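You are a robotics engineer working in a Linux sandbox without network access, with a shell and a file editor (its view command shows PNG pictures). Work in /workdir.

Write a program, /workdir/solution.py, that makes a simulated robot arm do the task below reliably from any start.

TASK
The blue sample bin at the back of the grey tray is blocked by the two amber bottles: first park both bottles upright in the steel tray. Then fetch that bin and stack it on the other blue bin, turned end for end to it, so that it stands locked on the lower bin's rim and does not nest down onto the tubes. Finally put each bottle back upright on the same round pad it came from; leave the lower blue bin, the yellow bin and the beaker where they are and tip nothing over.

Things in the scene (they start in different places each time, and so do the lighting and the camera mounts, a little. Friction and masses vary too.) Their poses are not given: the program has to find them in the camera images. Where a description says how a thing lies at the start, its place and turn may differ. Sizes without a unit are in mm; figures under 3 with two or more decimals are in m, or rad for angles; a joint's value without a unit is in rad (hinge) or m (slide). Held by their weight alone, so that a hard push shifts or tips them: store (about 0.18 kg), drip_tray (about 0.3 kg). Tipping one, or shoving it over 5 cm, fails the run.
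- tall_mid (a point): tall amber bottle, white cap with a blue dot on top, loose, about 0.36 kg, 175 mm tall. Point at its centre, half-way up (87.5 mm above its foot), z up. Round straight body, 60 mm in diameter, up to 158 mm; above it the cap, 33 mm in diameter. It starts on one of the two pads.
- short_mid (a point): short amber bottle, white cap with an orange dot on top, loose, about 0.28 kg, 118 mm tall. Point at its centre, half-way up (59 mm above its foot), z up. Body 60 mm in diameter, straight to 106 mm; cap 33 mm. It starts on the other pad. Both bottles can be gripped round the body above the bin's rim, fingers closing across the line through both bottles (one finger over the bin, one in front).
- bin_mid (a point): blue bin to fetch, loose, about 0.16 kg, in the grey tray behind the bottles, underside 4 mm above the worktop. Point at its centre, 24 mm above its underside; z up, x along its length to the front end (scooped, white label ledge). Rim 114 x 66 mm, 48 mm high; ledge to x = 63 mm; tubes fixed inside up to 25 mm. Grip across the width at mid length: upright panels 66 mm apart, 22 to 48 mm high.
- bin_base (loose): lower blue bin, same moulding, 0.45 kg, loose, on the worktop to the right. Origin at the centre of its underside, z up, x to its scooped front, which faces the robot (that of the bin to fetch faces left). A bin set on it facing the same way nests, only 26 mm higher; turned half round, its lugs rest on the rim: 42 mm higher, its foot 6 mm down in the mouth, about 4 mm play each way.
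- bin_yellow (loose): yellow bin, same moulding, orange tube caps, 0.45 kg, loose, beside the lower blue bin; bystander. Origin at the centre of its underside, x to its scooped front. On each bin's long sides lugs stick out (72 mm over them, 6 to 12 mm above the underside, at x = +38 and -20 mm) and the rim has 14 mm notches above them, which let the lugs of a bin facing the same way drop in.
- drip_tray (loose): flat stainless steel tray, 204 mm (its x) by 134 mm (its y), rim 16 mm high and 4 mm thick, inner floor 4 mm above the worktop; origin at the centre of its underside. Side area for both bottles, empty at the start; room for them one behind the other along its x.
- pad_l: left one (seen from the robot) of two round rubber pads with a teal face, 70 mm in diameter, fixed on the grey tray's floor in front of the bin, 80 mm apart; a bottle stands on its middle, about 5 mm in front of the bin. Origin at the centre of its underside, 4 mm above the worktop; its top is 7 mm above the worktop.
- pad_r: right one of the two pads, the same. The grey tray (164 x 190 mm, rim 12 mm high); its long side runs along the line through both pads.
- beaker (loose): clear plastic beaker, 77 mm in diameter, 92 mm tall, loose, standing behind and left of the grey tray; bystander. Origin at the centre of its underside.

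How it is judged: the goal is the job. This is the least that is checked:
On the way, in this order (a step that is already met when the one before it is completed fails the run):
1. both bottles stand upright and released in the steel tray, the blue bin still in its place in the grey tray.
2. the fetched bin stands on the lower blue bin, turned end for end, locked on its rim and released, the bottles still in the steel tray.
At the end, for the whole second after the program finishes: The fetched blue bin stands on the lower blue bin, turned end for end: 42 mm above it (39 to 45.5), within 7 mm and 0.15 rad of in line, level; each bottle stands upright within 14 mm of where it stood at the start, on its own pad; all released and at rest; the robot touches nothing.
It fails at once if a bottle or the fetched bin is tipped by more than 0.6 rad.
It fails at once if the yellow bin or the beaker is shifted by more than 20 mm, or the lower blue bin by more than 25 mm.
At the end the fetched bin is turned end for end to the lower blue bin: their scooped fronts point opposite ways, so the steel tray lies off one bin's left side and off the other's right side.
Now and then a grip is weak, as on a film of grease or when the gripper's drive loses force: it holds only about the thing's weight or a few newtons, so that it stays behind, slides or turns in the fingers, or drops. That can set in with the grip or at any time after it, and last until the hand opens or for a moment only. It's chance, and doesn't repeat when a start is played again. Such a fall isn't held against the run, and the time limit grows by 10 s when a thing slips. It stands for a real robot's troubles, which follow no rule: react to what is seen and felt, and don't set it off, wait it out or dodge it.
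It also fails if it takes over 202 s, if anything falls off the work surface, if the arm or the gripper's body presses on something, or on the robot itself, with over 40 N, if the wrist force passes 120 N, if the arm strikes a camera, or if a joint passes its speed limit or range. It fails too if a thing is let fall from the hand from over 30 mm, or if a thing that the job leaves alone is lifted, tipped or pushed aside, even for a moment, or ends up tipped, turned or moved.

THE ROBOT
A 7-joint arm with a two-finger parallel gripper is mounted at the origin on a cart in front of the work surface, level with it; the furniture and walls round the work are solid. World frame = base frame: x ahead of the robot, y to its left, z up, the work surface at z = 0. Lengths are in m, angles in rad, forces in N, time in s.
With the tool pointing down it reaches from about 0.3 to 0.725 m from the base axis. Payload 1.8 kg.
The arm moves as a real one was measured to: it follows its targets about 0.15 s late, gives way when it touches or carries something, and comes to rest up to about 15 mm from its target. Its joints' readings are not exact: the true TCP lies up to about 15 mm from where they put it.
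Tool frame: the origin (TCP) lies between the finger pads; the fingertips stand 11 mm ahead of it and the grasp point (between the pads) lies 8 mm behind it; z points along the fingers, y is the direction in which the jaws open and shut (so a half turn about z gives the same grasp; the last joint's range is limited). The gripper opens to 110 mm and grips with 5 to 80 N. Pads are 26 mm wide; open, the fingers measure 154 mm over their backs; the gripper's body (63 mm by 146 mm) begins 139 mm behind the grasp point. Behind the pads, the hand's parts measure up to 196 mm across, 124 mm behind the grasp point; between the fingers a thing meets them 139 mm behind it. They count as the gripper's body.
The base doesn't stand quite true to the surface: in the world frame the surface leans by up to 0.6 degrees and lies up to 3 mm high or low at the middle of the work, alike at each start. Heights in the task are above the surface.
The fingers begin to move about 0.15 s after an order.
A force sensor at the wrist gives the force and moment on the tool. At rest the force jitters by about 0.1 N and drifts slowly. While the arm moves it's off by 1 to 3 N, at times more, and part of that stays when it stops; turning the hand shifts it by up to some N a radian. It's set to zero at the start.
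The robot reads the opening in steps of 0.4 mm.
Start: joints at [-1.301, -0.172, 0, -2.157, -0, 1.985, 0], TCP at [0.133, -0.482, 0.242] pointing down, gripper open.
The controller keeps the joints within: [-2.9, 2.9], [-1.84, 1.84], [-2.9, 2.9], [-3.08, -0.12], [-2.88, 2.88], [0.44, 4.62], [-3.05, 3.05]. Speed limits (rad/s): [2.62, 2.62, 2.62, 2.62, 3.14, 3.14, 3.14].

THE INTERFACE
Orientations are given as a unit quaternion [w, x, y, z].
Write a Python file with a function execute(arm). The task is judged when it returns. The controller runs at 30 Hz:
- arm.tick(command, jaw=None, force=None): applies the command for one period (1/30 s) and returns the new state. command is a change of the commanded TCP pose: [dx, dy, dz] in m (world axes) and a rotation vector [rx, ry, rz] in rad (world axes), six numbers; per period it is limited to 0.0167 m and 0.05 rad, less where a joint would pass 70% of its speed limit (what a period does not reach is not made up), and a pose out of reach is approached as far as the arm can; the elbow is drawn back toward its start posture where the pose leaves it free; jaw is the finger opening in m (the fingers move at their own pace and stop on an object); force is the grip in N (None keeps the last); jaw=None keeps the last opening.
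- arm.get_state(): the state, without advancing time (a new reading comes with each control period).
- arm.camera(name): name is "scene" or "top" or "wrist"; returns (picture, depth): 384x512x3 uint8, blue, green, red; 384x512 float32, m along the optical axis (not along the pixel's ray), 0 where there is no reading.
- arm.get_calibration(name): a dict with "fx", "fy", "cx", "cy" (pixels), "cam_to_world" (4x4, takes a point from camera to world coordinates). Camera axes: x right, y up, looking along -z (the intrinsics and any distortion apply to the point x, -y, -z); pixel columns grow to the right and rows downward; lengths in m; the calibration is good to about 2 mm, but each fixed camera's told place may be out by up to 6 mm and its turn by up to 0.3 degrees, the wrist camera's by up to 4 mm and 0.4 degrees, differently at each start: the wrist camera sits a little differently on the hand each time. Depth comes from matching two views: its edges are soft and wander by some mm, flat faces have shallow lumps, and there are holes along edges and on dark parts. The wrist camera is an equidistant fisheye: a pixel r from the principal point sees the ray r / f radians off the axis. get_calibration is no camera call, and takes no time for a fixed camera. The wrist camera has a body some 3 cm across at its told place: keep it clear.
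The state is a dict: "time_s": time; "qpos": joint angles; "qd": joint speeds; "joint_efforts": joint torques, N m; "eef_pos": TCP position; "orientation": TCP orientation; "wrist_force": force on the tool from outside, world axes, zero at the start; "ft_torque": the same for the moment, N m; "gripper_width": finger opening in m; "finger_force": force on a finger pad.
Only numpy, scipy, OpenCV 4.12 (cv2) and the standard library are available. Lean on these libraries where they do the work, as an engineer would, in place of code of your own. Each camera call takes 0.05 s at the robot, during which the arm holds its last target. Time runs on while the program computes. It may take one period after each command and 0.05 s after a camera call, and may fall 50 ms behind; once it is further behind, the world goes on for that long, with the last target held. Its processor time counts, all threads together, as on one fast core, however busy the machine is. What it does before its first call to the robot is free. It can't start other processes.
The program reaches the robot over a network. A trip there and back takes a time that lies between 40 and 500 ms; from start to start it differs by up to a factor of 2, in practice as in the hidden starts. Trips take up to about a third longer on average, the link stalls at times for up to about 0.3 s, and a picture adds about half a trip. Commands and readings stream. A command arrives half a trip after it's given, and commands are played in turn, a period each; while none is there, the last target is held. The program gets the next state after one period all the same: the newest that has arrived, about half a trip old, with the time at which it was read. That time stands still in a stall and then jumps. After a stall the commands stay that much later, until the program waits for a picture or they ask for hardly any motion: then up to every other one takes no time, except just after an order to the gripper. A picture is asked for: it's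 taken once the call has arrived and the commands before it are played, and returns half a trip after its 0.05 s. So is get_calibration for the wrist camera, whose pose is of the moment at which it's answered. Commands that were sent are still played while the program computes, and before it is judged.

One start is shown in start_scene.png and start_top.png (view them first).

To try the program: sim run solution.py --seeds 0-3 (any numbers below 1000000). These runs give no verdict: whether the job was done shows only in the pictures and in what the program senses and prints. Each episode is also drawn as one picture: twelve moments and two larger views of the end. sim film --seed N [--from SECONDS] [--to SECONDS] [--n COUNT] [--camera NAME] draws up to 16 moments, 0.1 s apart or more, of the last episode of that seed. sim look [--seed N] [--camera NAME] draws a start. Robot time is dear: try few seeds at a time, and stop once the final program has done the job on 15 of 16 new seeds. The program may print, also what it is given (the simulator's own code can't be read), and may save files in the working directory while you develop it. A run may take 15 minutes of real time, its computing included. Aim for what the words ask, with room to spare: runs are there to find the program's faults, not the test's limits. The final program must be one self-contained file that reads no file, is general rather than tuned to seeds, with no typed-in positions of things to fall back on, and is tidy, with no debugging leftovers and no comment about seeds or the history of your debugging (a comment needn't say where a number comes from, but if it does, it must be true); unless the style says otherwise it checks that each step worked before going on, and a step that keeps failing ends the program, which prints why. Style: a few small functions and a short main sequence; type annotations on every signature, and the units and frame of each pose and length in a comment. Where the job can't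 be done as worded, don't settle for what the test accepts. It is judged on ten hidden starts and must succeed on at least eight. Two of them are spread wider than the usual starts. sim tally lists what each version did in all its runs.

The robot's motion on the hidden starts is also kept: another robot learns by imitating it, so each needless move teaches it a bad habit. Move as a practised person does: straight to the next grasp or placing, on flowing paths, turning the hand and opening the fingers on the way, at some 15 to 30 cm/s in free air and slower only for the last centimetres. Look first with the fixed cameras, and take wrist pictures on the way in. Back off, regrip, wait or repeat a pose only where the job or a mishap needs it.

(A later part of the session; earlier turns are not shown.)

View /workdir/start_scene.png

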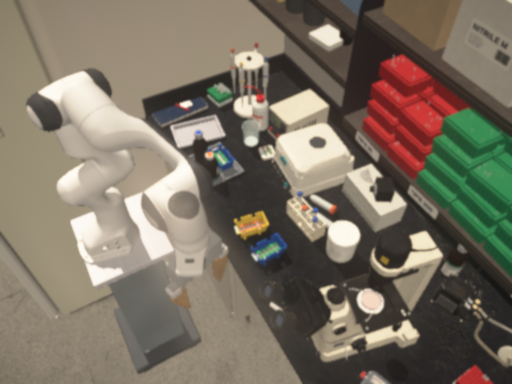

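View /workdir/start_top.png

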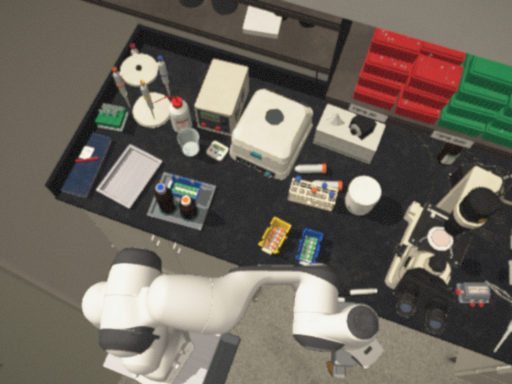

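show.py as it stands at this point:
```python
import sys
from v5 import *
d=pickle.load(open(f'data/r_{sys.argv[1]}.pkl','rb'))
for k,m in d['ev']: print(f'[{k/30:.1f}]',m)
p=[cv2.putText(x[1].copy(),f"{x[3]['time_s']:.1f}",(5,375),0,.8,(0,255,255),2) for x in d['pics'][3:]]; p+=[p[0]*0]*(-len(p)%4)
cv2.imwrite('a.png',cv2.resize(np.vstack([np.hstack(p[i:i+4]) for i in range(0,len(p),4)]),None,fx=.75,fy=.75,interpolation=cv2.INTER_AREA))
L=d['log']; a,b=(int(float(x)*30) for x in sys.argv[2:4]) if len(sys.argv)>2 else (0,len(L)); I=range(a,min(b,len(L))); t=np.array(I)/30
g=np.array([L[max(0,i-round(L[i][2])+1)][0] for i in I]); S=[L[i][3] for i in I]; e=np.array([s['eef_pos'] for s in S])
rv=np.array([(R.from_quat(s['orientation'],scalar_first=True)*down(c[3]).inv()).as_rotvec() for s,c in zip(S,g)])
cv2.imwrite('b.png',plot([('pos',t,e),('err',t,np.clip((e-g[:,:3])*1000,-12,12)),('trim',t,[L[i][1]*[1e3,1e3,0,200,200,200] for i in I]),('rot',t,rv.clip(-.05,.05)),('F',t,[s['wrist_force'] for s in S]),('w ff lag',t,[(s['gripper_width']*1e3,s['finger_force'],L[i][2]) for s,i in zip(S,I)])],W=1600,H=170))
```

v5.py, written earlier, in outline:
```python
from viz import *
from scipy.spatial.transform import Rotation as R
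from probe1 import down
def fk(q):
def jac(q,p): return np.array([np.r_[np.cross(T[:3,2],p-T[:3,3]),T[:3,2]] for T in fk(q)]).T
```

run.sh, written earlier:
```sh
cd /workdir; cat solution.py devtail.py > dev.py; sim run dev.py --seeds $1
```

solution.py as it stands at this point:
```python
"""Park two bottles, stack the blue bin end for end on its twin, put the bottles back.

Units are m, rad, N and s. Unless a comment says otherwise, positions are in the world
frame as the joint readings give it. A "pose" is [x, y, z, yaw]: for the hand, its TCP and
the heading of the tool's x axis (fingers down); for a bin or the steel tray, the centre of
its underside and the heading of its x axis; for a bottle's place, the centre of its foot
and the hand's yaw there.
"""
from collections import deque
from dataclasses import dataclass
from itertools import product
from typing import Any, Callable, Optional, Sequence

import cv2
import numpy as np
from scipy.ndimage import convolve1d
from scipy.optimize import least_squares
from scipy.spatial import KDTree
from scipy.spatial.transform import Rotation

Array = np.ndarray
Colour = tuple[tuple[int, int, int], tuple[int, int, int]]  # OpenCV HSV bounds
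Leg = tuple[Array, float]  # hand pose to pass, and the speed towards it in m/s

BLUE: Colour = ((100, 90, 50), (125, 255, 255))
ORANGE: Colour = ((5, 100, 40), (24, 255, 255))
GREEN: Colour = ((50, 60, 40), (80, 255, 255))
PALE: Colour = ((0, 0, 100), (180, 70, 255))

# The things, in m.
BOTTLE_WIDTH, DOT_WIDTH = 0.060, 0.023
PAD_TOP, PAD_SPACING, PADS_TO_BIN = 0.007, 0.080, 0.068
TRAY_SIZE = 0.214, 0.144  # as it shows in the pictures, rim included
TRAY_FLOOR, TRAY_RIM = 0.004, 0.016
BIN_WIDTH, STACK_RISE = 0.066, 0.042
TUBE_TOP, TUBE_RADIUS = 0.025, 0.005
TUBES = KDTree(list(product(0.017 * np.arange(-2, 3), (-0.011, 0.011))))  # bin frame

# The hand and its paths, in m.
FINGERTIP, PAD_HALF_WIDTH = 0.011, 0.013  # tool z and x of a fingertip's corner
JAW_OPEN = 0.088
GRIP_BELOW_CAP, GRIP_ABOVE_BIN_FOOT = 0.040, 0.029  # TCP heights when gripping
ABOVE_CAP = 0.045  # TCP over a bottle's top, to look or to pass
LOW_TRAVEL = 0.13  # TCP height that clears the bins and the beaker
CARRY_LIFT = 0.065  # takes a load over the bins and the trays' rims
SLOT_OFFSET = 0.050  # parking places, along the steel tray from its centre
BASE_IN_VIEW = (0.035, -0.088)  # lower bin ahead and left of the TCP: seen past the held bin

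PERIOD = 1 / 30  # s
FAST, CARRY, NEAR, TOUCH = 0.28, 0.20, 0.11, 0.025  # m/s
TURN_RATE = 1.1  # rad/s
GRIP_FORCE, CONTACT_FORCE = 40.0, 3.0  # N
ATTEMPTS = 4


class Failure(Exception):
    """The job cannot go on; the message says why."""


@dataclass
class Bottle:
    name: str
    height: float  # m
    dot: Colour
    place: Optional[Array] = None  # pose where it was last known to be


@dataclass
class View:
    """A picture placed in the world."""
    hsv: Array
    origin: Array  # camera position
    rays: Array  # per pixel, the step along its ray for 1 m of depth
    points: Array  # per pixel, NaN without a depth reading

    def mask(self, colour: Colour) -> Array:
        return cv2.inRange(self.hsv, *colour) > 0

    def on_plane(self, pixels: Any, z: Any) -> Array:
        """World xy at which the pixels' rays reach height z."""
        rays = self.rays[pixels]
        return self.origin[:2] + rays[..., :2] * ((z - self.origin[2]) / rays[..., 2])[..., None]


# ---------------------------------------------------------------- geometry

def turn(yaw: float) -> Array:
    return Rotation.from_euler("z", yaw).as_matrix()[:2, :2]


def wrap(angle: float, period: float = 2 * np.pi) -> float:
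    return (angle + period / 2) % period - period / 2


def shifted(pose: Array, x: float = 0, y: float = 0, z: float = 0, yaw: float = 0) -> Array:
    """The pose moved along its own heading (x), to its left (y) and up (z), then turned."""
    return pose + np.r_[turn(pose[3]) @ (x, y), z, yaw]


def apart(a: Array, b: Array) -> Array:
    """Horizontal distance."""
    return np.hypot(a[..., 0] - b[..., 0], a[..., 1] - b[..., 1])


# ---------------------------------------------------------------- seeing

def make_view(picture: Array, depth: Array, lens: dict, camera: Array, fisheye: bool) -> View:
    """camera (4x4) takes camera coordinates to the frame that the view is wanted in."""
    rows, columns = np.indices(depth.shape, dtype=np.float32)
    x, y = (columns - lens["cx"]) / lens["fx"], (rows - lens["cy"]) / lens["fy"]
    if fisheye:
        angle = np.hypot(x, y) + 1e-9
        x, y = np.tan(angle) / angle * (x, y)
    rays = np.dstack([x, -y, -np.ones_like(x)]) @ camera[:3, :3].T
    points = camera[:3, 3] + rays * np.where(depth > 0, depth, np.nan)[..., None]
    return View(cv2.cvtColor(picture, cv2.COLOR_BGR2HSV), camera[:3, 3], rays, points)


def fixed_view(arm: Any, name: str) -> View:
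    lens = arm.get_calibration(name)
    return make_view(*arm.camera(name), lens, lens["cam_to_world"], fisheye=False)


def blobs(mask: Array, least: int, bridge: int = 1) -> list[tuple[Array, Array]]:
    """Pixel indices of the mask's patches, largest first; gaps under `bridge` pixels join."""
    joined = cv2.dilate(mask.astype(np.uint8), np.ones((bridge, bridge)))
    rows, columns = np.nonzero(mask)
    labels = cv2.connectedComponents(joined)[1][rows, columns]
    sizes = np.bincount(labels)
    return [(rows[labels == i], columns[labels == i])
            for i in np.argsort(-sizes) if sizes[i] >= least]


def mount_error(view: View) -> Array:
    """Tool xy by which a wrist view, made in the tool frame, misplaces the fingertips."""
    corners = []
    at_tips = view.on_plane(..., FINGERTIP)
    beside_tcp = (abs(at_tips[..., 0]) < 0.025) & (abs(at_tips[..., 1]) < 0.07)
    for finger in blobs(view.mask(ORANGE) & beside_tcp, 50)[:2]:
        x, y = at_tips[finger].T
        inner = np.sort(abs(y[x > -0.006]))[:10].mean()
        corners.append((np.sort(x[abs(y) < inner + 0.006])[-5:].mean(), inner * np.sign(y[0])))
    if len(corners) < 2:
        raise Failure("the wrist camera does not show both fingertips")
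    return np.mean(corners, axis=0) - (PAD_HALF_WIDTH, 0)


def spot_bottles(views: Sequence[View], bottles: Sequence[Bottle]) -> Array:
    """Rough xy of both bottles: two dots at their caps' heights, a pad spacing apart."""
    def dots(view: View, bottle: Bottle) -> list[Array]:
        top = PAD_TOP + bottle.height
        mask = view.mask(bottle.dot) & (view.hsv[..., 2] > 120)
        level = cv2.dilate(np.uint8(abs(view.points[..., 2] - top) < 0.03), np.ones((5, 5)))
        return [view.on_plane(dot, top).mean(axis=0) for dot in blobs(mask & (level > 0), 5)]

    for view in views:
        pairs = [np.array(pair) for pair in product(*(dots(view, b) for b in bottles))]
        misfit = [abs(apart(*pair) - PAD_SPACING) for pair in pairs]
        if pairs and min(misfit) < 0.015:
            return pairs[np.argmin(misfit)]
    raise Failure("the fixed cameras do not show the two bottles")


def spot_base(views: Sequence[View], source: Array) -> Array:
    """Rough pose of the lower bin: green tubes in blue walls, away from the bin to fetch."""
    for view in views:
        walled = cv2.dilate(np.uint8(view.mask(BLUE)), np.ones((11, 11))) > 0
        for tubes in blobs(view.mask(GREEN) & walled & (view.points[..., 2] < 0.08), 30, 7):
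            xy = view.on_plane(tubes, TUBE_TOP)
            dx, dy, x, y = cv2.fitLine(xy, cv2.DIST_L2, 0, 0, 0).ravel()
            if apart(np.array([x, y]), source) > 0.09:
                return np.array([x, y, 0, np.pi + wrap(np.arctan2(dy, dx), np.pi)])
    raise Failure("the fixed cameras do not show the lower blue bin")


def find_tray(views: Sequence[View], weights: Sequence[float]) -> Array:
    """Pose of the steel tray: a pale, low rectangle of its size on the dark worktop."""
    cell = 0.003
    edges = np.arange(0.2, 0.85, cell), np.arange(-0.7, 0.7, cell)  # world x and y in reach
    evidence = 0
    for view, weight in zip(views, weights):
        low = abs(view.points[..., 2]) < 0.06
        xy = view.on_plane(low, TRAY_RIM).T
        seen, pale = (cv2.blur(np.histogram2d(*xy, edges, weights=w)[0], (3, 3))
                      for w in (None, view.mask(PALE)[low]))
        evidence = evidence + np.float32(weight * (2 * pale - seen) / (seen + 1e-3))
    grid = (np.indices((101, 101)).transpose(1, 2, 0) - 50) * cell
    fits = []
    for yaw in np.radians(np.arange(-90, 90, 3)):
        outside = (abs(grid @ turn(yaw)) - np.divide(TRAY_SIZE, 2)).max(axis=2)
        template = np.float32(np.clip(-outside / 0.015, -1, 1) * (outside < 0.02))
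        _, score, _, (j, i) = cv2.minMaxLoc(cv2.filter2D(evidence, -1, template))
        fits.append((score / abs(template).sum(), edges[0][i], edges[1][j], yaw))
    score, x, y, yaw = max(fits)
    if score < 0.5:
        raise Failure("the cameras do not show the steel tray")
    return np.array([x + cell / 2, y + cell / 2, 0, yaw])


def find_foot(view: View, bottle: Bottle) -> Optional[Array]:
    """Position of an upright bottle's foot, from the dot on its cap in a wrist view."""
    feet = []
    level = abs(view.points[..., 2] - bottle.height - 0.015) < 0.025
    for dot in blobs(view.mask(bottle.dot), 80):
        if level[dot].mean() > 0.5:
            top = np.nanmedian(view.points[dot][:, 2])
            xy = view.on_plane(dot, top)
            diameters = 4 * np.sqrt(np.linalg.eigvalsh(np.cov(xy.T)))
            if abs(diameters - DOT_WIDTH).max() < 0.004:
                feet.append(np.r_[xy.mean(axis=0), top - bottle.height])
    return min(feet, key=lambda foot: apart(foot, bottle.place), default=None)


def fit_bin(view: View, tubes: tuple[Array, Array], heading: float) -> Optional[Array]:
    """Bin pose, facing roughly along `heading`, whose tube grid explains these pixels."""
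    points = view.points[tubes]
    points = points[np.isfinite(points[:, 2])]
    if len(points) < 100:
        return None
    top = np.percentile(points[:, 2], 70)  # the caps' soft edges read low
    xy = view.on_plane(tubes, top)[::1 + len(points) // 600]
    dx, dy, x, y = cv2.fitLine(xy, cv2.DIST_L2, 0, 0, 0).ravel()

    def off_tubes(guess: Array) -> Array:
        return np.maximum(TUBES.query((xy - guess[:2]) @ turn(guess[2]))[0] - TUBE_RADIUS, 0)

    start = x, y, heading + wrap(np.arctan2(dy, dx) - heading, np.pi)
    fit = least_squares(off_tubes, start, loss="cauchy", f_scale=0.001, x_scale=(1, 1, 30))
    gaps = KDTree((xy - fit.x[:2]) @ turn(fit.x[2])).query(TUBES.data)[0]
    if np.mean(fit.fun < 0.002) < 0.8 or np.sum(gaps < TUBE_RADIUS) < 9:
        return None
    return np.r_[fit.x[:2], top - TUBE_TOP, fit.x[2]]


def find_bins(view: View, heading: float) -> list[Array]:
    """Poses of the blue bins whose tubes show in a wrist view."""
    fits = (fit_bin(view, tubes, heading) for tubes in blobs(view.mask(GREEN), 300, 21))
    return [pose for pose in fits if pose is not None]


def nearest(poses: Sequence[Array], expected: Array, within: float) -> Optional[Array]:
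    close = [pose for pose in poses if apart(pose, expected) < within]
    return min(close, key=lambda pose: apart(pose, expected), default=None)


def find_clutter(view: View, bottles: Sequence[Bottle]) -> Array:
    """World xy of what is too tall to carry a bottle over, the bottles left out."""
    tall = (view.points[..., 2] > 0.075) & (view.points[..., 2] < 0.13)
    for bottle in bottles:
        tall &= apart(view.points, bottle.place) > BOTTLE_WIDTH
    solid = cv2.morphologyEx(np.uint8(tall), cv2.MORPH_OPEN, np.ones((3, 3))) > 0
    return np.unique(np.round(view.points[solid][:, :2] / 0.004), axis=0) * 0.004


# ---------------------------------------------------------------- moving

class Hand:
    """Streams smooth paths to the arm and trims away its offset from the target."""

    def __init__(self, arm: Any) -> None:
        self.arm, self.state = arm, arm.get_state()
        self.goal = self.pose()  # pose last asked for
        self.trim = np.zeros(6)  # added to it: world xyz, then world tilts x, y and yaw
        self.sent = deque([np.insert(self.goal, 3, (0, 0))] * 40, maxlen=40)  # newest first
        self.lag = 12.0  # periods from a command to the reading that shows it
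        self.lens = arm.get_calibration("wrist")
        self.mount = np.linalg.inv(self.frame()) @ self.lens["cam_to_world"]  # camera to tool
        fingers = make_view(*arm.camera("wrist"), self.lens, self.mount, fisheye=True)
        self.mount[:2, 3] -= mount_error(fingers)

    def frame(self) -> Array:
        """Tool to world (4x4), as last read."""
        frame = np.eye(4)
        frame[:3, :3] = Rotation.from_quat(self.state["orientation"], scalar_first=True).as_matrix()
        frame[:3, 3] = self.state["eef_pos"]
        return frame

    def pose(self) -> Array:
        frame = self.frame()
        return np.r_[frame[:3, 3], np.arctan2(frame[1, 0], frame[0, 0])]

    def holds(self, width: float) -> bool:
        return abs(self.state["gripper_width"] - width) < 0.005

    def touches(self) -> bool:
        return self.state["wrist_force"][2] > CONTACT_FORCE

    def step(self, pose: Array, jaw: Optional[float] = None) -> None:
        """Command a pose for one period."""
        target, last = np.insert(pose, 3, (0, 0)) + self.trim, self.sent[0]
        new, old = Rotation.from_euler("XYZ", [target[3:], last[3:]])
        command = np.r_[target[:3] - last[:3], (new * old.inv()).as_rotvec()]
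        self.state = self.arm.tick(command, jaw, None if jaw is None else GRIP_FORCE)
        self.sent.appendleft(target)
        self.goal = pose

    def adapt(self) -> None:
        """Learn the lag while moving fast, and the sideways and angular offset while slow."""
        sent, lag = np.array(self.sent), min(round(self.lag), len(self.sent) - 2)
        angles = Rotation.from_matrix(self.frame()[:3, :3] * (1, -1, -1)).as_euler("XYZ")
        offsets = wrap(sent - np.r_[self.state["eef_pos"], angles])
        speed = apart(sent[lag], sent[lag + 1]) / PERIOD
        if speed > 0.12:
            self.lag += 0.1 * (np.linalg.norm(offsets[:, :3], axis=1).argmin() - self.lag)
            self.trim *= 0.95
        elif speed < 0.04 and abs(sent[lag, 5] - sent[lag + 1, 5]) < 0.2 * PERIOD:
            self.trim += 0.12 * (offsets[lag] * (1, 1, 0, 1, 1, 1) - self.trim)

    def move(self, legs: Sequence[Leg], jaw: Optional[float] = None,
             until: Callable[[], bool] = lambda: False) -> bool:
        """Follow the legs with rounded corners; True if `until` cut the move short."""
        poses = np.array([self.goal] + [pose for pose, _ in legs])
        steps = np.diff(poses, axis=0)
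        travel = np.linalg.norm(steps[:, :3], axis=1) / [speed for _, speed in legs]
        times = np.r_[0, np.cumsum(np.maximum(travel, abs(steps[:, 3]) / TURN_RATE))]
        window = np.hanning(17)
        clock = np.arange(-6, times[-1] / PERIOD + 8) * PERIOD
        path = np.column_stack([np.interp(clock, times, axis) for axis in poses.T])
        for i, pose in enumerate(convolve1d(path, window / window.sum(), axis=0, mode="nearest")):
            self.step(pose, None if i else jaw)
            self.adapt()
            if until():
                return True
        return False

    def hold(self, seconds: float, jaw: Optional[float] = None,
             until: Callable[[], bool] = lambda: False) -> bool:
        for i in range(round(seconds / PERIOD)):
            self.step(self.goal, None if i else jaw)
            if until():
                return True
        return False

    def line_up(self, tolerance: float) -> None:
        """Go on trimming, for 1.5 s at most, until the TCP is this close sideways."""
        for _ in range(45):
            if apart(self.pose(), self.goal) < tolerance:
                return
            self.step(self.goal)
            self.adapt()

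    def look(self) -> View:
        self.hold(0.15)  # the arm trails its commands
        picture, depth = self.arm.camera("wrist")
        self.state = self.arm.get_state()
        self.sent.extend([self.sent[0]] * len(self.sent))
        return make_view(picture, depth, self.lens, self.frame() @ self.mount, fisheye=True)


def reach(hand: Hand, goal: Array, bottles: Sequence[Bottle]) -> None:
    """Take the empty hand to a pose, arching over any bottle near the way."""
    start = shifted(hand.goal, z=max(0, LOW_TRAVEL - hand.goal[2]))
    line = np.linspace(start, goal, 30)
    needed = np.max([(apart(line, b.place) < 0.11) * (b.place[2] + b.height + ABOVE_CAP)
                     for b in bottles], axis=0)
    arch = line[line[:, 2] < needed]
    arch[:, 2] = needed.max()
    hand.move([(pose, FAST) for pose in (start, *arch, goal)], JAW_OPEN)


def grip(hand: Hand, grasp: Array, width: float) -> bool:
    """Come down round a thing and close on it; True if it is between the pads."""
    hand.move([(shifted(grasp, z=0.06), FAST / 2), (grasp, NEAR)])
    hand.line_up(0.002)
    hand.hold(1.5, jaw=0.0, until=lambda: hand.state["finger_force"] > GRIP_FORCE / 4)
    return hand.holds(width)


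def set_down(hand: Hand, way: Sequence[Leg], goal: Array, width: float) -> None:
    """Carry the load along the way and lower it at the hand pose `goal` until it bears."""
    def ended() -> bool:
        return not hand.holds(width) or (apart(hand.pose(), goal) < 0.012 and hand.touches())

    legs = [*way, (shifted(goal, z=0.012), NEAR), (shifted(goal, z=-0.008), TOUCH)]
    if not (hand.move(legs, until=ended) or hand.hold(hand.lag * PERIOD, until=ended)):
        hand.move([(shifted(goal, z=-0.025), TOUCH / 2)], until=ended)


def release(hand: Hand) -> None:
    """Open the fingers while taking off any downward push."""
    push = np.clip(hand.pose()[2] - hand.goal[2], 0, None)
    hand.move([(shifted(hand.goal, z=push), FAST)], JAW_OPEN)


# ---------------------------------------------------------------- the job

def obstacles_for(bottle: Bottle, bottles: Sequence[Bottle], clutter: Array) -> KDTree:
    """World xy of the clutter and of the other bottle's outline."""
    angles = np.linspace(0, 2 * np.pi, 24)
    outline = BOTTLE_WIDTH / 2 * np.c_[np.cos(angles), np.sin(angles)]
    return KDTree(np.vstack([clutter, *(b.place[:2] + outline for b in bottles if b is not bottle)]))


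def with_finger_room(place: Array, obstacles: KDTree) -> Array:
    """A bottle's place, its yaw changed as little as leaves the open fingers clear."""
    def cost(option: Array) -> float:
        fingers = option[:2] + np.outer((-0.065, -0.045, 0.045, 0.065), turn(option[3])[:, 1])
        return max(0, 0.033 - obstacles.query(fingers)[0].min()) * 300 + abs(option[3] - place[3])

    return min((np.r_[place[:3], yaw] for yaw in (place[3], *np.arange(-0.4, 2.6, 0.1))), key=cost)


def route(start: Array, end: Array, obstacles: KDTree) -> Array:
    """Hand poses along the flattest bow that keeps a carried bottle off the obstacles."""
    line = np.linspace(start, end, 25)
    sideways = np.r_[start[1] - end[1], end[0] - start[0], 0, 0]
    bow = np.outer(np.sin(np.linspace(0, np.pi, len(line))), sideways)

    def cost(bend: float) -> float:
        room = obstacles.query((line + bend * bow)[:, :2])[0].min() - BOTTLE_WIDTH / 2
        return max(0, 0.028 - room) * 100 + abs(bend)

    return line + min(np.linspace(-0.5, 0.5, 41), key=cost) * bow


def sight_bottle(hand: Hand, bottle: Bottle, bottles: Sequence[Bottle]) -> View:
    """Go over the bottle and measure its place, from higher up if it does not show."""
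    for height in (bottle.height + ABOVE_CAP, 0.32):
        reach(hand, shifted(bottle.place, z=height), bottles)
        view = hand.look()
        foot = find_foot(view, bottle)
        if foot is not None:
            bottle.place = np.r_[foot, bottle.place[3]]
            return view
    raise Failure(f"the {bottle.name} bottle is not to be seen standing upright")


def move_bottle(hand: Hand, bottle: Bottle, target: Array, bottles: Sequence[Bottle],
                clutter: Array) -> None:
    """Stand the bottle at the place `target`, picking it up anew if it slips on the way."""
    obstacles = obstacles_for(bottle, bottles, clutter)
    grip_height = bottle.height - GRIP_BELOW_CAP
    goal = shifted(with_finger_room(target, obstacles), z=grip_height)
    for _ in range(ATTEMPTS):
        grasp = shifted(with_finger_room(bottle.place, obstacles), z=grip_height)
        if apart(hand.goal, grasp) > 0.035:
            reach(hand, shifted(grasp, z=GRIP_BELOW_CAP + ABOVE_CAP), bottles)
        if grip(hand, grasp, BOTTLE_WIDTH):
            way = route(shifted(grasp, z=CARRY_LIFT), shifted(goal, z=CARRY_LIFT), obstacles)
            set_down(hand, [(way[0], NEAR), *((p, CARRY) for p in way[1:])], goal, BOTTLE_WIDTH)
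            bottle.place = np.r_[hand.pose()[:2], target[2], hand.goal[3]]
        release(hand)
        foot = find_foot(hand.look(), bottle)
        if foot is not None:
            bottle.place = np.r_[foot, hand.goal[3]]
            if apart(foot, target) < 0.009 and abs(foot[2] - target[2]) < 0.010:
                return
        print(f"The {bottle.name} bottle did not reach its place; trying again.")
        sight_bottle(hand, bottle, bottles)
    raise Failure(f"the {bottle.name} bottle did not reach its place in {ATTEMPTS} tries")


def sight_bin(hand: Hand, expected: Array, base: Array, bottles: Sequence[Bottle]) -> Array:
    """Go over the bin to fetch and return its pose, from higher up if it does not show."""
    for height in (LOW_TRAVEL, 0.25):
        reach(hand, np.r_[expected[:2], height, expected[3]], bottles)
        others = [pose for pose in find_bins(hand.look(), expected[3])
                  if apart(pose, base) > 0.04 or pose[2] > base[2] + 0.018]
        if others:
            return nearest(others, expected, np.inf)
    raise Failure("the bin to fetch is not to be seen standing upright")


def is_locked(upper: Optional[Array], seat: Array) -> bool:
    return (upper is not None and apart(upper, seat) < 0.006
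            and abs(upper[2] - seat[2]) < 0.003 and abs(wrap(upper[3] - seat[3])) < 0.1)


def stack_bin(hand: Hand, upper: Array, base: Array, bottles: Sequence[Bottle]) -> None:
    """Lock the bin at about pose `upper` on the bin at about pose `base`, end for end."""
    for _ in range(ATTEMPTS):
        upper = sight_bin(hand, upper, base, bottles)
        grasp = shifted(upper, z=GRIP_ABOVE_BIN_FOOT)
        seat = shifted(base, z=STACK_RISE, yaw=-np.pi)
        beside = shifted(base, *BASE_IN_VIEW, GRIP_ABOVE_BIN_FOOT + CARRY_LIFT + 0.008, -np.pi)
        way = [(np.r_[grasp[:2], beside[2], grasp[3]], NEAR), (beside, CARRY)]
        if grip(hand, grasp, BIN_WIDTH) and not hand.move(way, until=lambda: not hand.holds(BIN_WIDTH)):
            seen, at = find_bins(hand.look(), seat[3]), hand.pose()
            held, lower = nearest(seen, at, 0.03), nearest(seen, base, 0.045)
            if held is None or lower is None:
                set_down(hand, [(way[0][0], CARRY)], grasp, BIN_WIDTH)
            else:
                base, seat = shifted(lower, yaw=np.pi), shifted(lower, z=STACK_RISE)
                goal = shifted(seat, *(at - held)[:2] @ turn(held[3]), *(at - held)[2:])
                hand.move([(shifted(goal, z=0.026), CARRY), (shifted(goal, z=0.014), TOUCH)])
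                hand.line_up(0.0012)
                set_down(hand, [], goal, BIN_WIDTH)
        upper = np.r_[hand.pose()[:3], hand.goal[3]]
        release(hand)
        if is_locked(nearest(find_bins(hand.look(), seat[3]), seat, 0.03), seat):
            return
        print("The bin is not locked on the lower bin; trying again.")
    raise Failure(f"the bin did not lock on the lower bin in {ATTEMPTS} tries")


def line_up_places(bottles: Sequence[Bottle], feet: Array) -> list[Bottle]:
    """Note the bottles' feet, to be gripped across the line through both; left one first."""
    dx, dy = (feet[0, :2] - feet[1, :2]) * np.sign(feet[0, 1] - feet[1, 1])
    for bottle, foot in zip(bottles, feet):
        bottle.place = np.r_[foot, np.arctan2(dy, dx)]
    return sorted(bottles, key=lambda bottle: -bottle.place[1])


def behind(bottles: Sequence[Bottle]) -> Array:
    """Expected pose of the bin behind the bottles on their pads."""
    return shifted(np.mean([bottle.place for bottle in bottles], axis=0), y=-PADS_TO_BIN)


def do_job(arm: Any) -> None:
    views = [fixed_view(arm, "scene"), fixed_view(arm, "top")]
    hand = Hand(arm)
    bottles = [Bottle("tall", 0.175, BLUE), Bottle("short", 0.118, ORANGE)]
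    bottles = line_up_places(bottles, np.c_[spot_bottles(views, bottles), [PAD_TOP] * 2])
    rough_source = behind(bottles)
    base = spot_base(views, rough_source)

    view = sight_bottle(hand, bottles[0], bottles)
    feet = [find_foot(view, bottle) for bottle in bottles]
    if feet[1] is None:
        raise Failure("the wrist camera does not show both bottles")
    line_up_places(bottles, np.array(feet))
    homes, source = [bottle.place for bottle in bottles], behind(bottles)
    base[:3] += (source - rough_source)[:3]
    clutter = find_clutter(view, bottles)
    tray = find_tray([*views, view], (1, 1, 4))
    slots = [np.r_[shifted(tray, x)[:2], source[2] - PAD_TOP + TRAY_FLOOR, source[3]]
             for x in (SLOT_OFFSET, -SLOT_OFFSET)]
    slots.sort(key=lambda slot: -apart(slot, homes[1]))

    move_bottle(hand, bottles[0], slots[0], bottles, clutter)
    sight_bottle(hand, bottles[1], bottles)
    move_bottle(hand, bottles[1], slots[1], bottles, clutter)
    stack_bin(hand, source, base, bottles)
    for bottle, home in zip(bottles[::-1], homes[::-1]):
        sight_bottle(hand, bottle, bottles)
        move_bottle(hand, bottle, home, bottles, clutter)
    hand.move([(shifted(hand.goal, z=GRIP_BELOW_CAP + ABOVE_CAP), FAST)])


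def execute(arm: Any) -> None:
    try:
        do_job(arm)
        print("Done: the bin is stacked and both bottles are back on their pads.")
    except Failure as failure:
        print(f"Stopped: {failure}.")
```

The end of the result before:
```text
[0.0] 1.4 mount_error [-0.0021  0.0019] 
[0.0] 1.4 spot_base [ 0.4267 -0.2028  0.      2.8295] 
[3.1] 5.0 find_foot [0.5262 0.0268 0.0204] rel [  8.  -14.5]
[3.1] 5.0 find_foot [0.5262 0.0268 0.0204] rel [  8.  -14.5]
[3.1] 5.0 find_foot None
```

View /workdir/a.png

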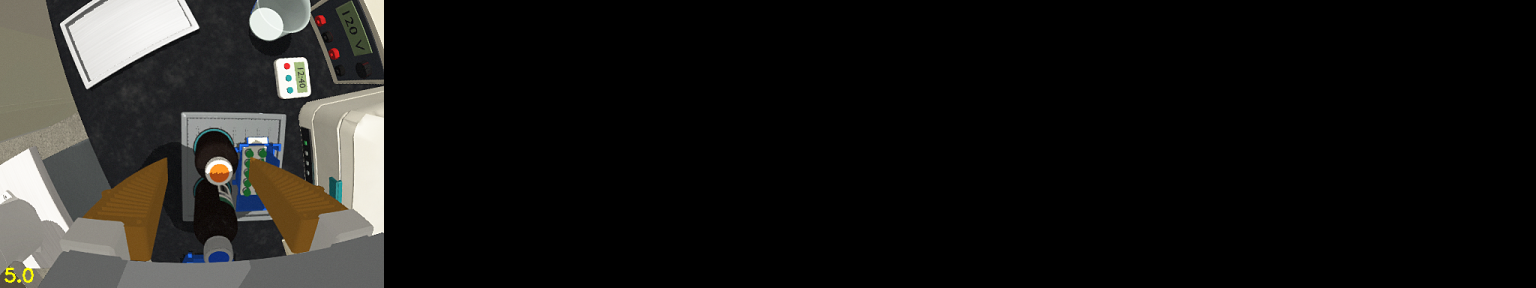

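```bash
cd /workdir; python3 - <<'E'
s=open('solution.py').read()
s=s.replace("""    view = sight_bottle(hand, bottles[0], bottles)
""","""    reach(hand, shifted(bottles[0].place, z=OVERVIEW), bottles)
    view = hand.look()
""").replace("if feet[1] is None:","if any(foot is None for foot in feet):")
s=s.replace("CARRY_LIFT = 0.065","OVERVIEW = 0.225  # TCP height from which both bottles and their surroundings show\nCARRY_LIFT = 0.065")
s=s.replace("bottles: Sequence[Bottle]) -> View:","bottles: Sequence[Bottle]) -> None:").replace("""        view = hand.look()
        foot = find_foot(view, bottle)
""","""        foot = find_foot(hand.look(), bottle)
""").replace("            return view\n","            return\n")
open('solution.py','w').write(s)
E
bash run.sh 0-1; python3 show.py 25654
```

View /workdir/a.png

View /workdir/b.png

```text
seed 0: ran (64.65 s, 0.28 s of it while the program computed)
  peaks (forces smoothed over 0.04 s; joint_speed as a share of its limit): {'wrist_N': 12.89, 'joint_speed': 0.31}
  printed:
    The short bottle did not reach its place; trying again.
    19.1 move_bottle None short off [ 1.   3.4 -1.1  0. ]
    29.4 move_bottle None tall off [  -4.3    3.     1.1 -290.8]
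    42.2 is_locked True [ 2.6 -1.3 -1.6  1.3]
    52.9 move_bottle None tall off [-1.8  3.4 -3.1  0. ]
    62.2 move_bottle None short off [-1.5 -1.2 -1.8  0. ]
    Done: the bin is stacked and both bottles are back on their pads.
    /workdir/data/r_25654.pkl
seed 1: ran (68.67 s, 0.3 s of it while the program computed)
  peaks (forces smoothed over 0.04 s; joint_speed as a share of its limit): {'wrist_N': 13.06, 'joint_speed': 0.37}
  printed:
    The short bottle did not reach its place; trying again.
    21.3 move_bottle None short off [1.  2.7 0.3 0. ]
    32.1 move_bottle None tall off [   2.4    3.3    1.6 -630.6]
    45.2 is_locked True [-1.9  2.1  0.7 -1.6]
    56.6 move_bottle None tall off [-4.5  2.6 -2.8  0. ]
    66.2 move_bottle None short off [-2.6 -0.6 -1.   0. ]
    Done: the bin is stacked and both bottles are back on their pads.
    /workdir/data/r_27814.pkl
seed 0 drawn, picture: /workdir/pics/film_13_0.png
seed 1 drawn, picture: /workdir/pics/film_13_1.png
2 run
[0.0] 1.4 mount_error [-0.0021  0.0019] 
[0.0] 1.4 spot_base [ 0.4267 -0.2028  0.      2.8295] 
[2.9] 4.8 find_foot [0.5258 0.0214 0.0198] rel [  5.2 -18.4]
[2.9] 4.8 find_foot [ 0.4967 -0.0514  0.02  ] rel [-23.9 -91.2]
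[2.9] 5.1 find_tray [0.4625 0.2765 0.     0.0524] 
[5.2] 7.4 grip True err [ 1.3  0.3 -1.  18.3] F [-0.5 -2.  -1.2] w 0.0573 ff 42
[8.9] 10.9 set_down None err [-1.5  1.8  0.8  1.4] F [-3.  -3.4  3.5] w 0.0573 ff 40
[9.5] 12.1 find_foot [0.4154 0.2828 0.0164] rel [0.8 9. ]
[10.4] 13.5 find_foot [0.4143 0.2786 0.0145] rel [-3.7 -0.6]
[12.6] 15.7 grip True err [ 1.9  2.2 -1.2 -1. ] F [-0.1 -2.4 -0.8] w 0.0577 ff 40
[14.9] 18.0 set_down None err [-1.6 -0.4 -3.7 -6.7] F [-6.6 -5.1 16.2] w 0.0577 ff 40
[15.6] 19.1 find_foot [0.4136 0.2773 0.0158] rel [0.1 2.1]
[15.6] 19.1 move_bottle None short off [ 1.   3.4 -1.1  0. ]
[17.9] 21.9 find_foot [ 0.4965 -0.0489  0.0176] rel [4.  1.1]
[20.1] 24.1 grip True err [ 3.3 -0.  -1.1  0.4] F [ 1.9 -2.3 -3. ] w 0.0573 ff 42
[24.2] 28.2 set_down None err [-2.2  1.1  0.7  5.8] F [-3.6 -1.6  4.5] w 0.0573 ff 40
[24.8] 29.4 find_foot [0.5082 0.2822 0.018 ] rel [-7.7  3.3]
[24.8] 29.4 move_bottle None tall off [  -4.3    3.     1.1 -290.8]
[27.0] 32.1 find_bins [array([ 0.5835, -0.0325,  0.0167,  1.1559])] 
[29.0] 34.1 grip True err [ 3.   0.1 -1.1 14.3] F [-2.  -1.7  2.2] w 0.0640 ff 40
[31.5] 37.2 find_bins [array([ 0.4177, -0.1203,  0.0829, -0.29  ]), array([ 0.4345, -0.2175,  0.009 , -0.3593])] 
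[35.4] 41.0 set_down None err [ 0.8 -0.5 -1.5  0.6] F [-2.9 -0.1  3.5] w 0.0640 ff 40
[36.0] 42.2 find_bins [array([ 0.4371, -0.2188,  0.0495, -0.358 ])] 
[36.0] 42.2 is_locked True [ 2.6 -1.3 -1.6  1.3]
[38.7] 45.3 find_foot [0.5089 0.2771 0.0193] rel [-1.4 -9.4]
[41.0] 47.6 grip True err [ 3.   1.3 -2.1  0.3] F [-2.3 -1.   0.4] w 0.0573 ff 40
[45.1] 51.8 set_down None err [-1.  -0.5 -3.5  1.5] F [-3.4 -0.9  3.7] w 0.0573 ff 40
[45.7] 52.9 find_foot [ 0.4949 -0.048   0.0169] rel [-5.   6.8]
[45.7] 52.9 move_bottle None tall off [-1.8  3.4 -3.1  0. ]
[48.0] 55.7 find_foot [0.4145 0.2754 0.0198] rel [ 6.1 -3.8]
[49.9] 57.5 grip True err [ 1.   1.  -0.8 -0.5] F [-0.3 -2.7  0.5] w 0.0573 ff 42
[53.5] 61.1 set_down None err [-0.4 -1.8  0.8 -1.1] F [-3.2 -2.5  3.5] w 0.0573 ff 40
[54.1] 62.2 find_foot [0.5243 0.0202 0.0181] rel [-4.7 -3. ]
[54.1] 62.2 move_bottle None short off [-1.5 -1.2 -1.8  0. ]
```

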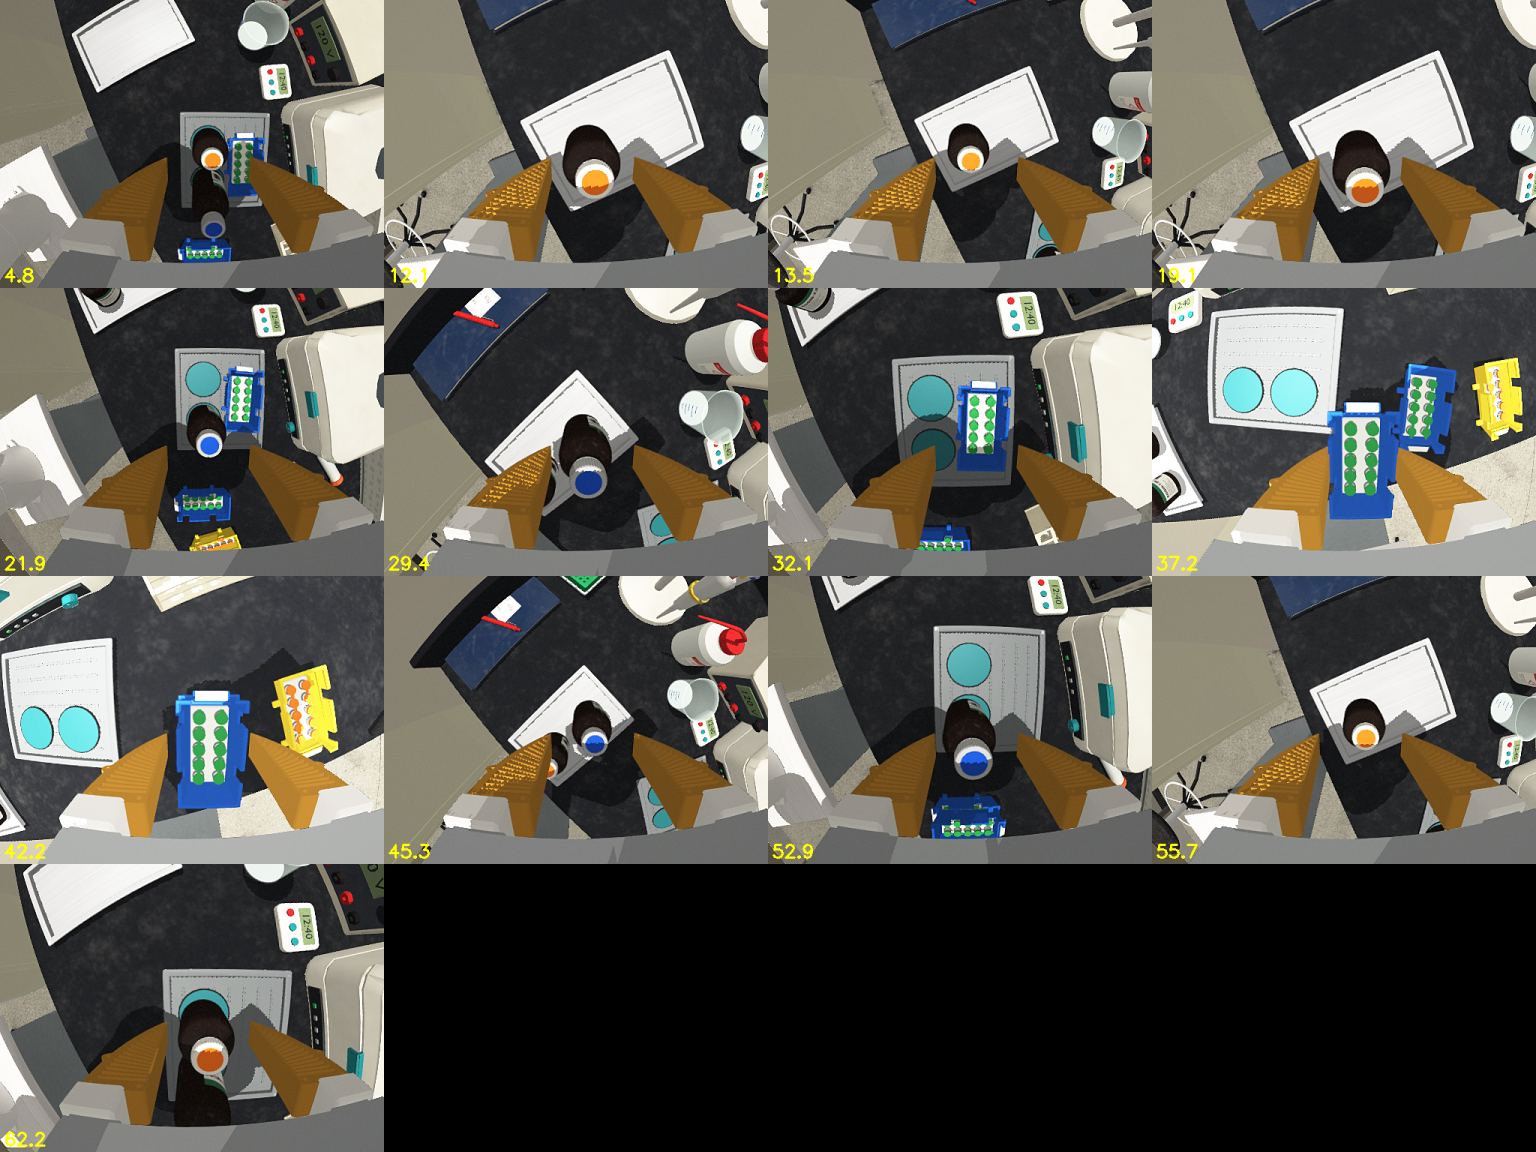

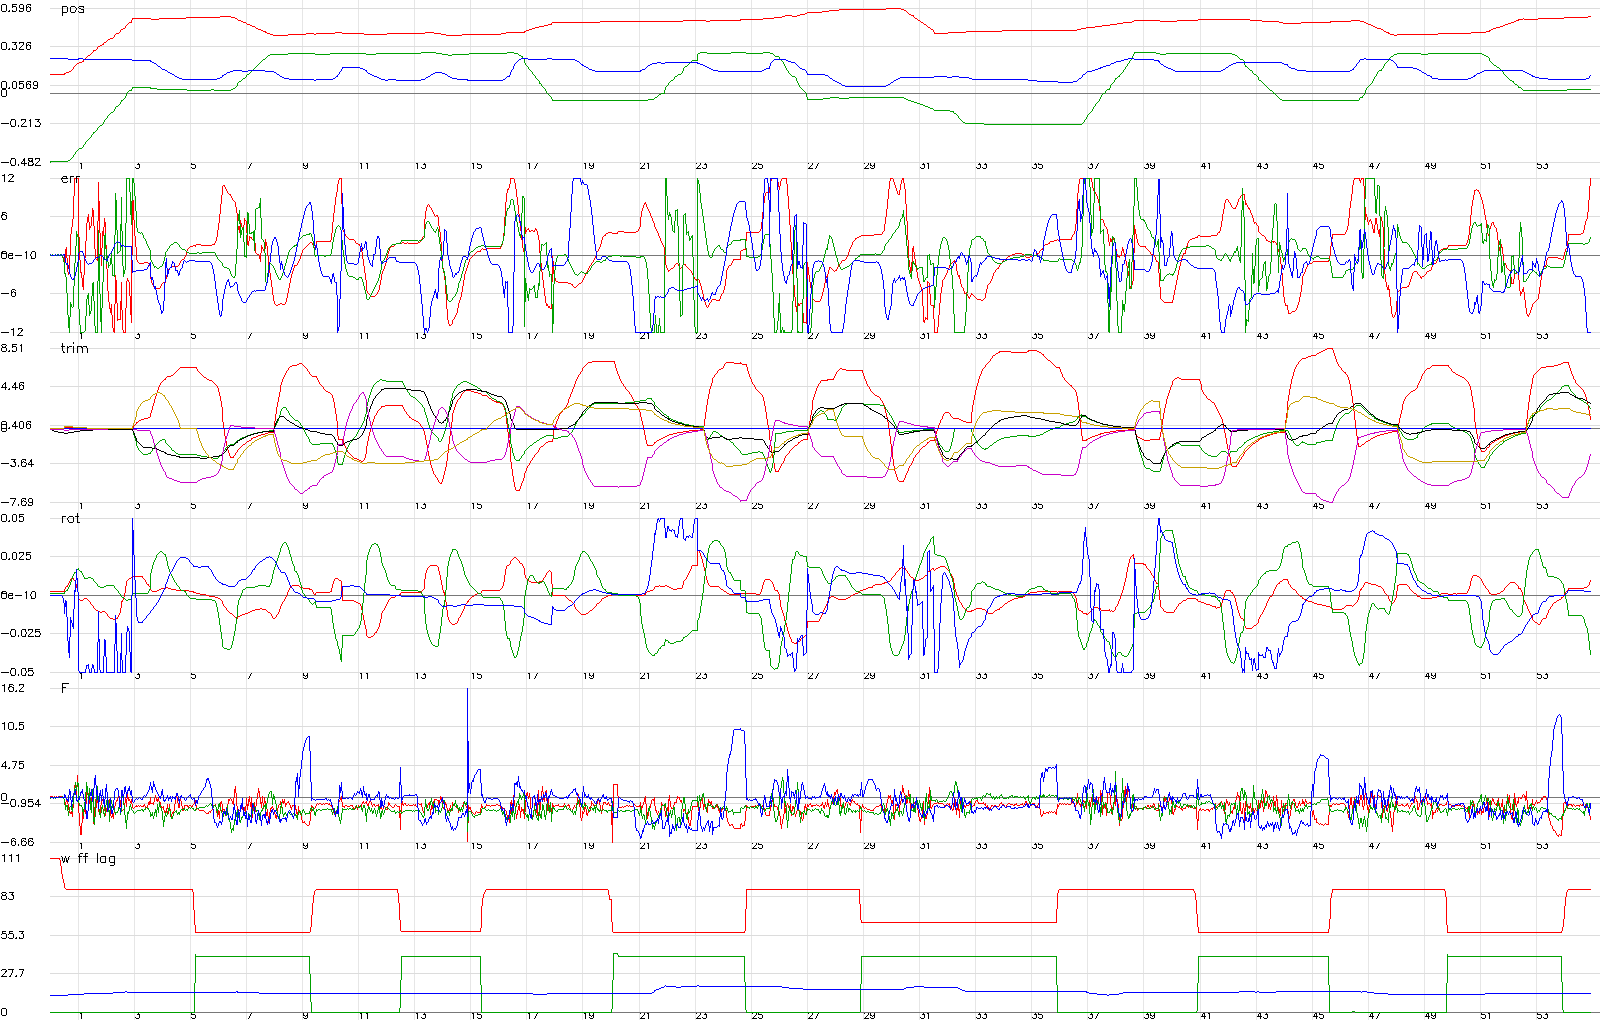

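```bash
cd /workdir; cat > t3.py <<'E'
import solution as S
from v5 import *
D=[pickle.load(open(f,'rb')) for f in sorted(glob.glob('data/r_*'))]
for d in D:
    L=d['log']; print('lag',np.median([l[2] for l in L]))
    for n,im,dep,st,k in d['pics'][3:]:
        v=S.make_view(im,dep,d['cal']['wrist'],pose(st)@d['mount'],True);P=v.points
        tb=P[(abs(P[...,2]-.01)<.015)&(v.hsv[...,2]<70)&(S.apart(P,st['eef_pos'])<.25)&(P[...,0]>.34)]
        for it in range(5):
            M=np.c_[tb[:,:2]-st['eef_pos'][:2],np.ones(len(tb))]; co=np.linalg.lstsq(M,tb[:,2],rcond=None)[0]; r=tb[:,2]-M@co; tb=tb[abs(r)<2*r.std()]
        print(round(st['time_s'],2),st['eef_pos'],'v',(jac(st['qpos'],st['eef_pos'])@st['qd']*1000)[:3].round(0),'later',((L[k+4][3]['eef_pos']-st['eef_pos'])*1000).round(1),round(L[k][3]['time_s']-st['time_s'],3),co,S.find_bins(v,1.2)[:1])
def feats(d,w):
    L=d['log']; G=np.array([l[0] for l in L]); T=np.array([l[1] for l in L]); az=np.arctan2(G[:,1],G[:,0]); r=np.hypot(G[:,0],G[:,1])
    C=np.c_[G[:,2],r,az*.5,(G[:,3]-az)*.2]; s=np.zeros(4);Ss=[s]
    for dq in np.diff(C,axis=0): s=np.clip(s+dq/w,-1,1);Ss.append(s)
    V=np.gradient(C,axis=0)*30; X=[];Y=[]
    for i in range(90,len(L)):
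        j=i-round(L[i][2])+1
        if np.hypot(*V[j,1:3])>.03 or abs(V[j,0])<.01 or L[i][3]['wrist_force'][2]>2: continue
        st=L[i][3]; e=G[j,:2]+T[j-1,:2]-st['eef_pos'][:2]; rv=T[j-1,3:5]-R.from_matrix(pose(st)[:3,:3]*(1,-1,-1)).as_euler('XYZ')[:2]
        X.append(np.r_[1,Ss[j][0],V[j,0],Ss[j][1:3]]); Y.append(np.r_[e@S.turn(az[j]),rv@S.turn(az[j])]*1000)
    return np.array(X),np.array(Y)
for w in (.001,.002,.004,.008,.016):
    X,Y=map(np.vstack,zip(*[feats(d,w) for d in D]))
    for n in (2,3,5):
        c=np.linalg.lstsq(X[:,:n],Y,rcond=None)[0]; print(w,n,Y.std(0).round(1),(Y-X[:,:n]@c).std(0).round(1),c.T.round(1).tolist())
E
python3 t3.py
```

```text
lag 14.189850922957445
4.8 [0.5206 0.0398 0.2294] v [4. 2. 5.] later [0.  0.9 0.2] 0.308 [ 0.007  -0.0127  0.0135] [array([ 0.576 , -0.0393,  0.0179,  1.2157])]
12.12 [0.4146 0.2737 0.0924] v [ 1. -0.  0.] later [0. 0. 0.] 0.033 [0.0136 0.0012 0.0133] []
13.53 [0.418  0.2792 0.1781] v [-1. -1. -5.] later [-0.1  0.1 -0.1] 0.033 [ 0.0069 -0.0035  0.0115] []
19.12 [0.4135 0.2751 0.0897] v [ 1. -3. -2.] later [0. 0. 0.] 0.033 [0.0118 0.0015 0.0126] []
21.9 [ 0.4924 -0.05    0.2382] v [ 1. -2.  2.] later [ 0.  -1.2  0.2] 0.033 [ 0.0038 -0.0117  0.0121] [array([ 0.5783, -0.0386,  0.0148,  1.1405])]
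29.45 [0.5159 0.2789 0.1501] v [ 2. -1.  1.] later [ 0.  -0.1 -0. ] 0.025 [ 0.0158 -0.0015  0.0155] []
32.15 [ 0.567  -0.0423  0.129 ] v [ 4. 10.  2.] later [ 0.1 -0.2  0.1] 0.042 [ 0.0082 -0.0075  0.0134] [array([ 0.5835, -0.0325,  0.0167,  1.1559])]
37.22 [ 0.4193 -0.1211  0.113 ] v [ 2.  4. -0.] later [ 0.  -0.1  0. ] 0.058 [ 0.0081 -0.005   0.0092] [array([ 0.4177, -0.1203,  0.0829, -0.29  ])]
42.17 [ 0.4385 -0.219   0.0769] v [-1.  2. -1.] later [ 0.  0. -0.] 0.033 [ 0.0042 -0.0027  0.0085] [array([ 0.4371, -0.2188,  0.0495, -0.358 ])]
45.31 [0.5104 0.2865 0.2356] v [ 3. -6.  7.] later [-0.8  1.   0.2] 0.033 [ 0.0139 -0.0062  0.0166] []
52.9 [ 0.4999 -0.0548  0.15  ] v [ 1. -2.  1.] later [-0.  -0.1  0. ] 0.033 [ 0.004  -0.0073  0.0112] []
55.68 [0.4084 0.2792 0.1764] v [1. 6. 9.] later [0.1 0.1 0.3] 0.033 [ 0.0185 -0.0006  0.0166] []
62.25 [0.529  0.0232 0.0954] v [-0.  2. -0.] later [-0.  0. -0.] 0.025 [ 0.007  -0.0043  0.012 ] []
lag 16.435748887562184
5.28 [0.4865 0.0729 0.2297] v [0. 4. 2.] later [-0.1  0.9  0.1] 0.325 [ 0.0111 -0.0133  0.0088] [array([ 0.5443, -0.0075,  0.0138,  1.2136])]
12.65 [0.4219 0.2751 0.09  ] v [-1.  1. -0.] later [-0.  0. -0.] 0.033 [ 0.0169 -0.001   0.0098] []
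14.18 [0.4275 0.2822 0.1751] v [-1. -3. -5.] later [-0.1  0.1 -0. ] 0.033 [ 0.0104 -0.0057  0.0064] []
21.32 [0.42   0.2752 0.0829] v [ 0. -1. -0.] later [-0.  0.  0.] 0.008 [0.016  0.0001 0.0097] []
24.18 [ 0.4565 -0.0167  0.2365] v [-2. -7. -1.] later [-0.  -0.9  0. ] 0.033 [ 0.009  -0.0151  0.0076] [array([ 0.5454, -0.0064,  0.011 ,  1.182 ])]
32.11 [0.5205 0.2539 0.1478] v [-0.  0. -1.] later [ 0. -0. -0.] 0.033 [ 0.0178 -0.0049  0.011 ] []
34.61 [ 0.5345 -0.0089  0.1281] v [1. 0. 2.] later [ 0. -0.  0.] 0.033 [ 0.01   -0.0091  0.0081] [array([0.5483, 0.    , 0.0116, 1.2313])]
40.33 [ 0.4141 -0.2727  0.1065] v [-1. -4.  1.] later [-0.7 -1.   0. ] 0.033 [-0.0014 -0.0078  0.005 ] [array([ 0.4142, -0.2724,  0.0788,  0.4804])]
45.2 [ 0.4874 -0.3311  0.0738] v [-1. -3. -0.] later [0. 0. 0.] 0.017 [-0.0016 -0.0091  0.0059] [array([ 0.4844, -0.3305,  0.0476,  0.4588])]
48.79 [0.5218 0.2609 0.2335] v [-3.  6.  0.] later [-0.8  1.4 -0. ] 0.033 [ 0.0156 -0.0103  0.0114] []
56.62 [ 0.4659 -0.0238  0.1472] v [-2. -2. -1.] later [-0.  -0.1 -0. ] 0.033 [ 0.0086 -0.0096  0.0071] []
59.41 [0.4143 0.2786 0.1748] v [-1. -1. -0.] later [ 0.2 -0.3  0. ] 0.033 [ 0.0214 -0.0051  0.0114] []
66.21 [0.4939 0.055  0.0913] v [-0. -1.  1.] later [ 0. -0.  0.] 0.033 [ 0.011  -0.0052  0.0082] []
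0.001 2 [ 5.   2.7 13.  15.7] [ 3.4  2.7 12.9 13.5] [[1.7, -3.9], [-0.1, 0.3], [-0.3, 1.6], [-13.8, 8.4]]
0.001 3 [ 5.   2.7 13.  15.7] [ 3.   2.7 12.8 12.8] [[2.1, -1.2, -32.3], [-0.2, -0.0, 3.3], [-0.7, -0.8, 29.1], [-14.8, 1.6, 83.9]]
0.001 5 [ 5.   2.7 13.  15.7] [ 2.9  2.6 12.6 12.8] [[1.7, -1.2, -31.6, 0.8, -0.5], [-0.1, 0.0, 2.6, -0.5, -0.2], [-0.4, -0.6, 26.7, -1.8, -0.8], [-15.0, 1.5, 84.6, 0.6, -0.1]]
0.002 2 [ 5.   2.7 13.  15.7] [ 3.2  2.7 12.9 13. ] [[1.5, -4.2], [-0.1, 0.2], [-0.3, 1.6], [-13.1, 9.6]]
0.002 3 [ 5.   2.7 13.  15.7] [ 2.9  2.7 12.8 12.6] [[1.9, -1.9, -27.2], [-0.2, -0.1, 3.7], [-0.7, -1.0, 30.7], [-14.0, 4.8, 57.3]]
0.002 5 [ 5.   2.7 13.  15.7] [ 2.9  2.6 12.2 12.6] [[1.6, -1.9, -26.8, 0.5, -0.6], [-0.0, 0.1, 1.8, -0.6, -0.6], [-0.2, -0.2, 22.3, -2.5, -2.9], [-14.1, 4.6, 60.1, 0.8, 1.0]]
0.004 2 [ 5.   2.7 13.  15.7] [ 2.9  2.7 12.9 12. ] [[1.1, -4.6], [-0.1, 0.2], [-0.2, 1.6], [-12.0, 11.5]]
0.004 3 [ 5.   2.7 13.  15.7] [ 2.7  2.7 12.8 11.9] [[1.5, -2.9, -19.9], [-0.2, -0.1, 4.3], [-0.9, -1.3, 32.6], [-12.4, 9.7, 20.5]]
0.004 5 [ 5.   2.7 13.  15.7] [ 2.6  2.5 11.5 11.8] [[1.4, -2.8, -20.8, 0.1, -1.0], [0.0, 0.2, 1.3, -0.5, -1.1], [0.1, 0.5, 16.9, -2.4, -6.5], [-12.8, 9.1, 26.2, 0.9, 2.2]]
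0.008 2 [ 5.   2.7 13.  15.7] [ 2.4  2.7 12.9 10.2] [[0.4, -5.4], [-0.1, 0.3], [0.0, 1.7], [-9.6, 14.8]]
0.008 3 [ 5.   2.7 13.  15.7] [ 2.3  2.7 12.8 10.1] [[0.8, -4.2, -12.7], [-0.2, -0.1, 3.8], [-0.9, -1.1, 30.1], [-9.0, 16.8, -21.1]]
0.008 5 [ 5.   2.7 13.  15.7] [ 2.2  2.5 11.   9.8] [[1.1, -4.0, -14.8, -0.5, -0.9], [0.2, 0.3, 1.2, -0.6, -1.2], [1.8, 1.1, 13.4, -3.9, -7.0], [-10.7, 15.9, -13.5, 2.8, 1.7]]
0.016 2 [ 5.   2.7 13.  15.7] [ 2.6  2.7 12.9  7.7] [[-0.0, -5.9], [0.0, 0.4], [0.4, 2.4], [-7.2, 18.9]]
0.016 3 [ 5.   2.7 13.  15.7] [ 2.2  2.7 12.8  7.7] [[0.7, -4.0, -21.6], [-0.0, 0.2, 1.9], [-0.2, 0.8, 18.6], [-7.0, 19.2, -3.7]]
0.016 5 [ 5.   2.7 13.  15.7] [ 2.   2.4 10.2  7.4] [[1.0, -3.9, -22.4, -0.3, -1.0], [0.4, 0.4, 0.7, -0.4, -1.3], [2.5, 2.0, 11.2, -3.0, -8.2], [-8.3, 18.8, -0.9, 2.0, 1.8]]
```

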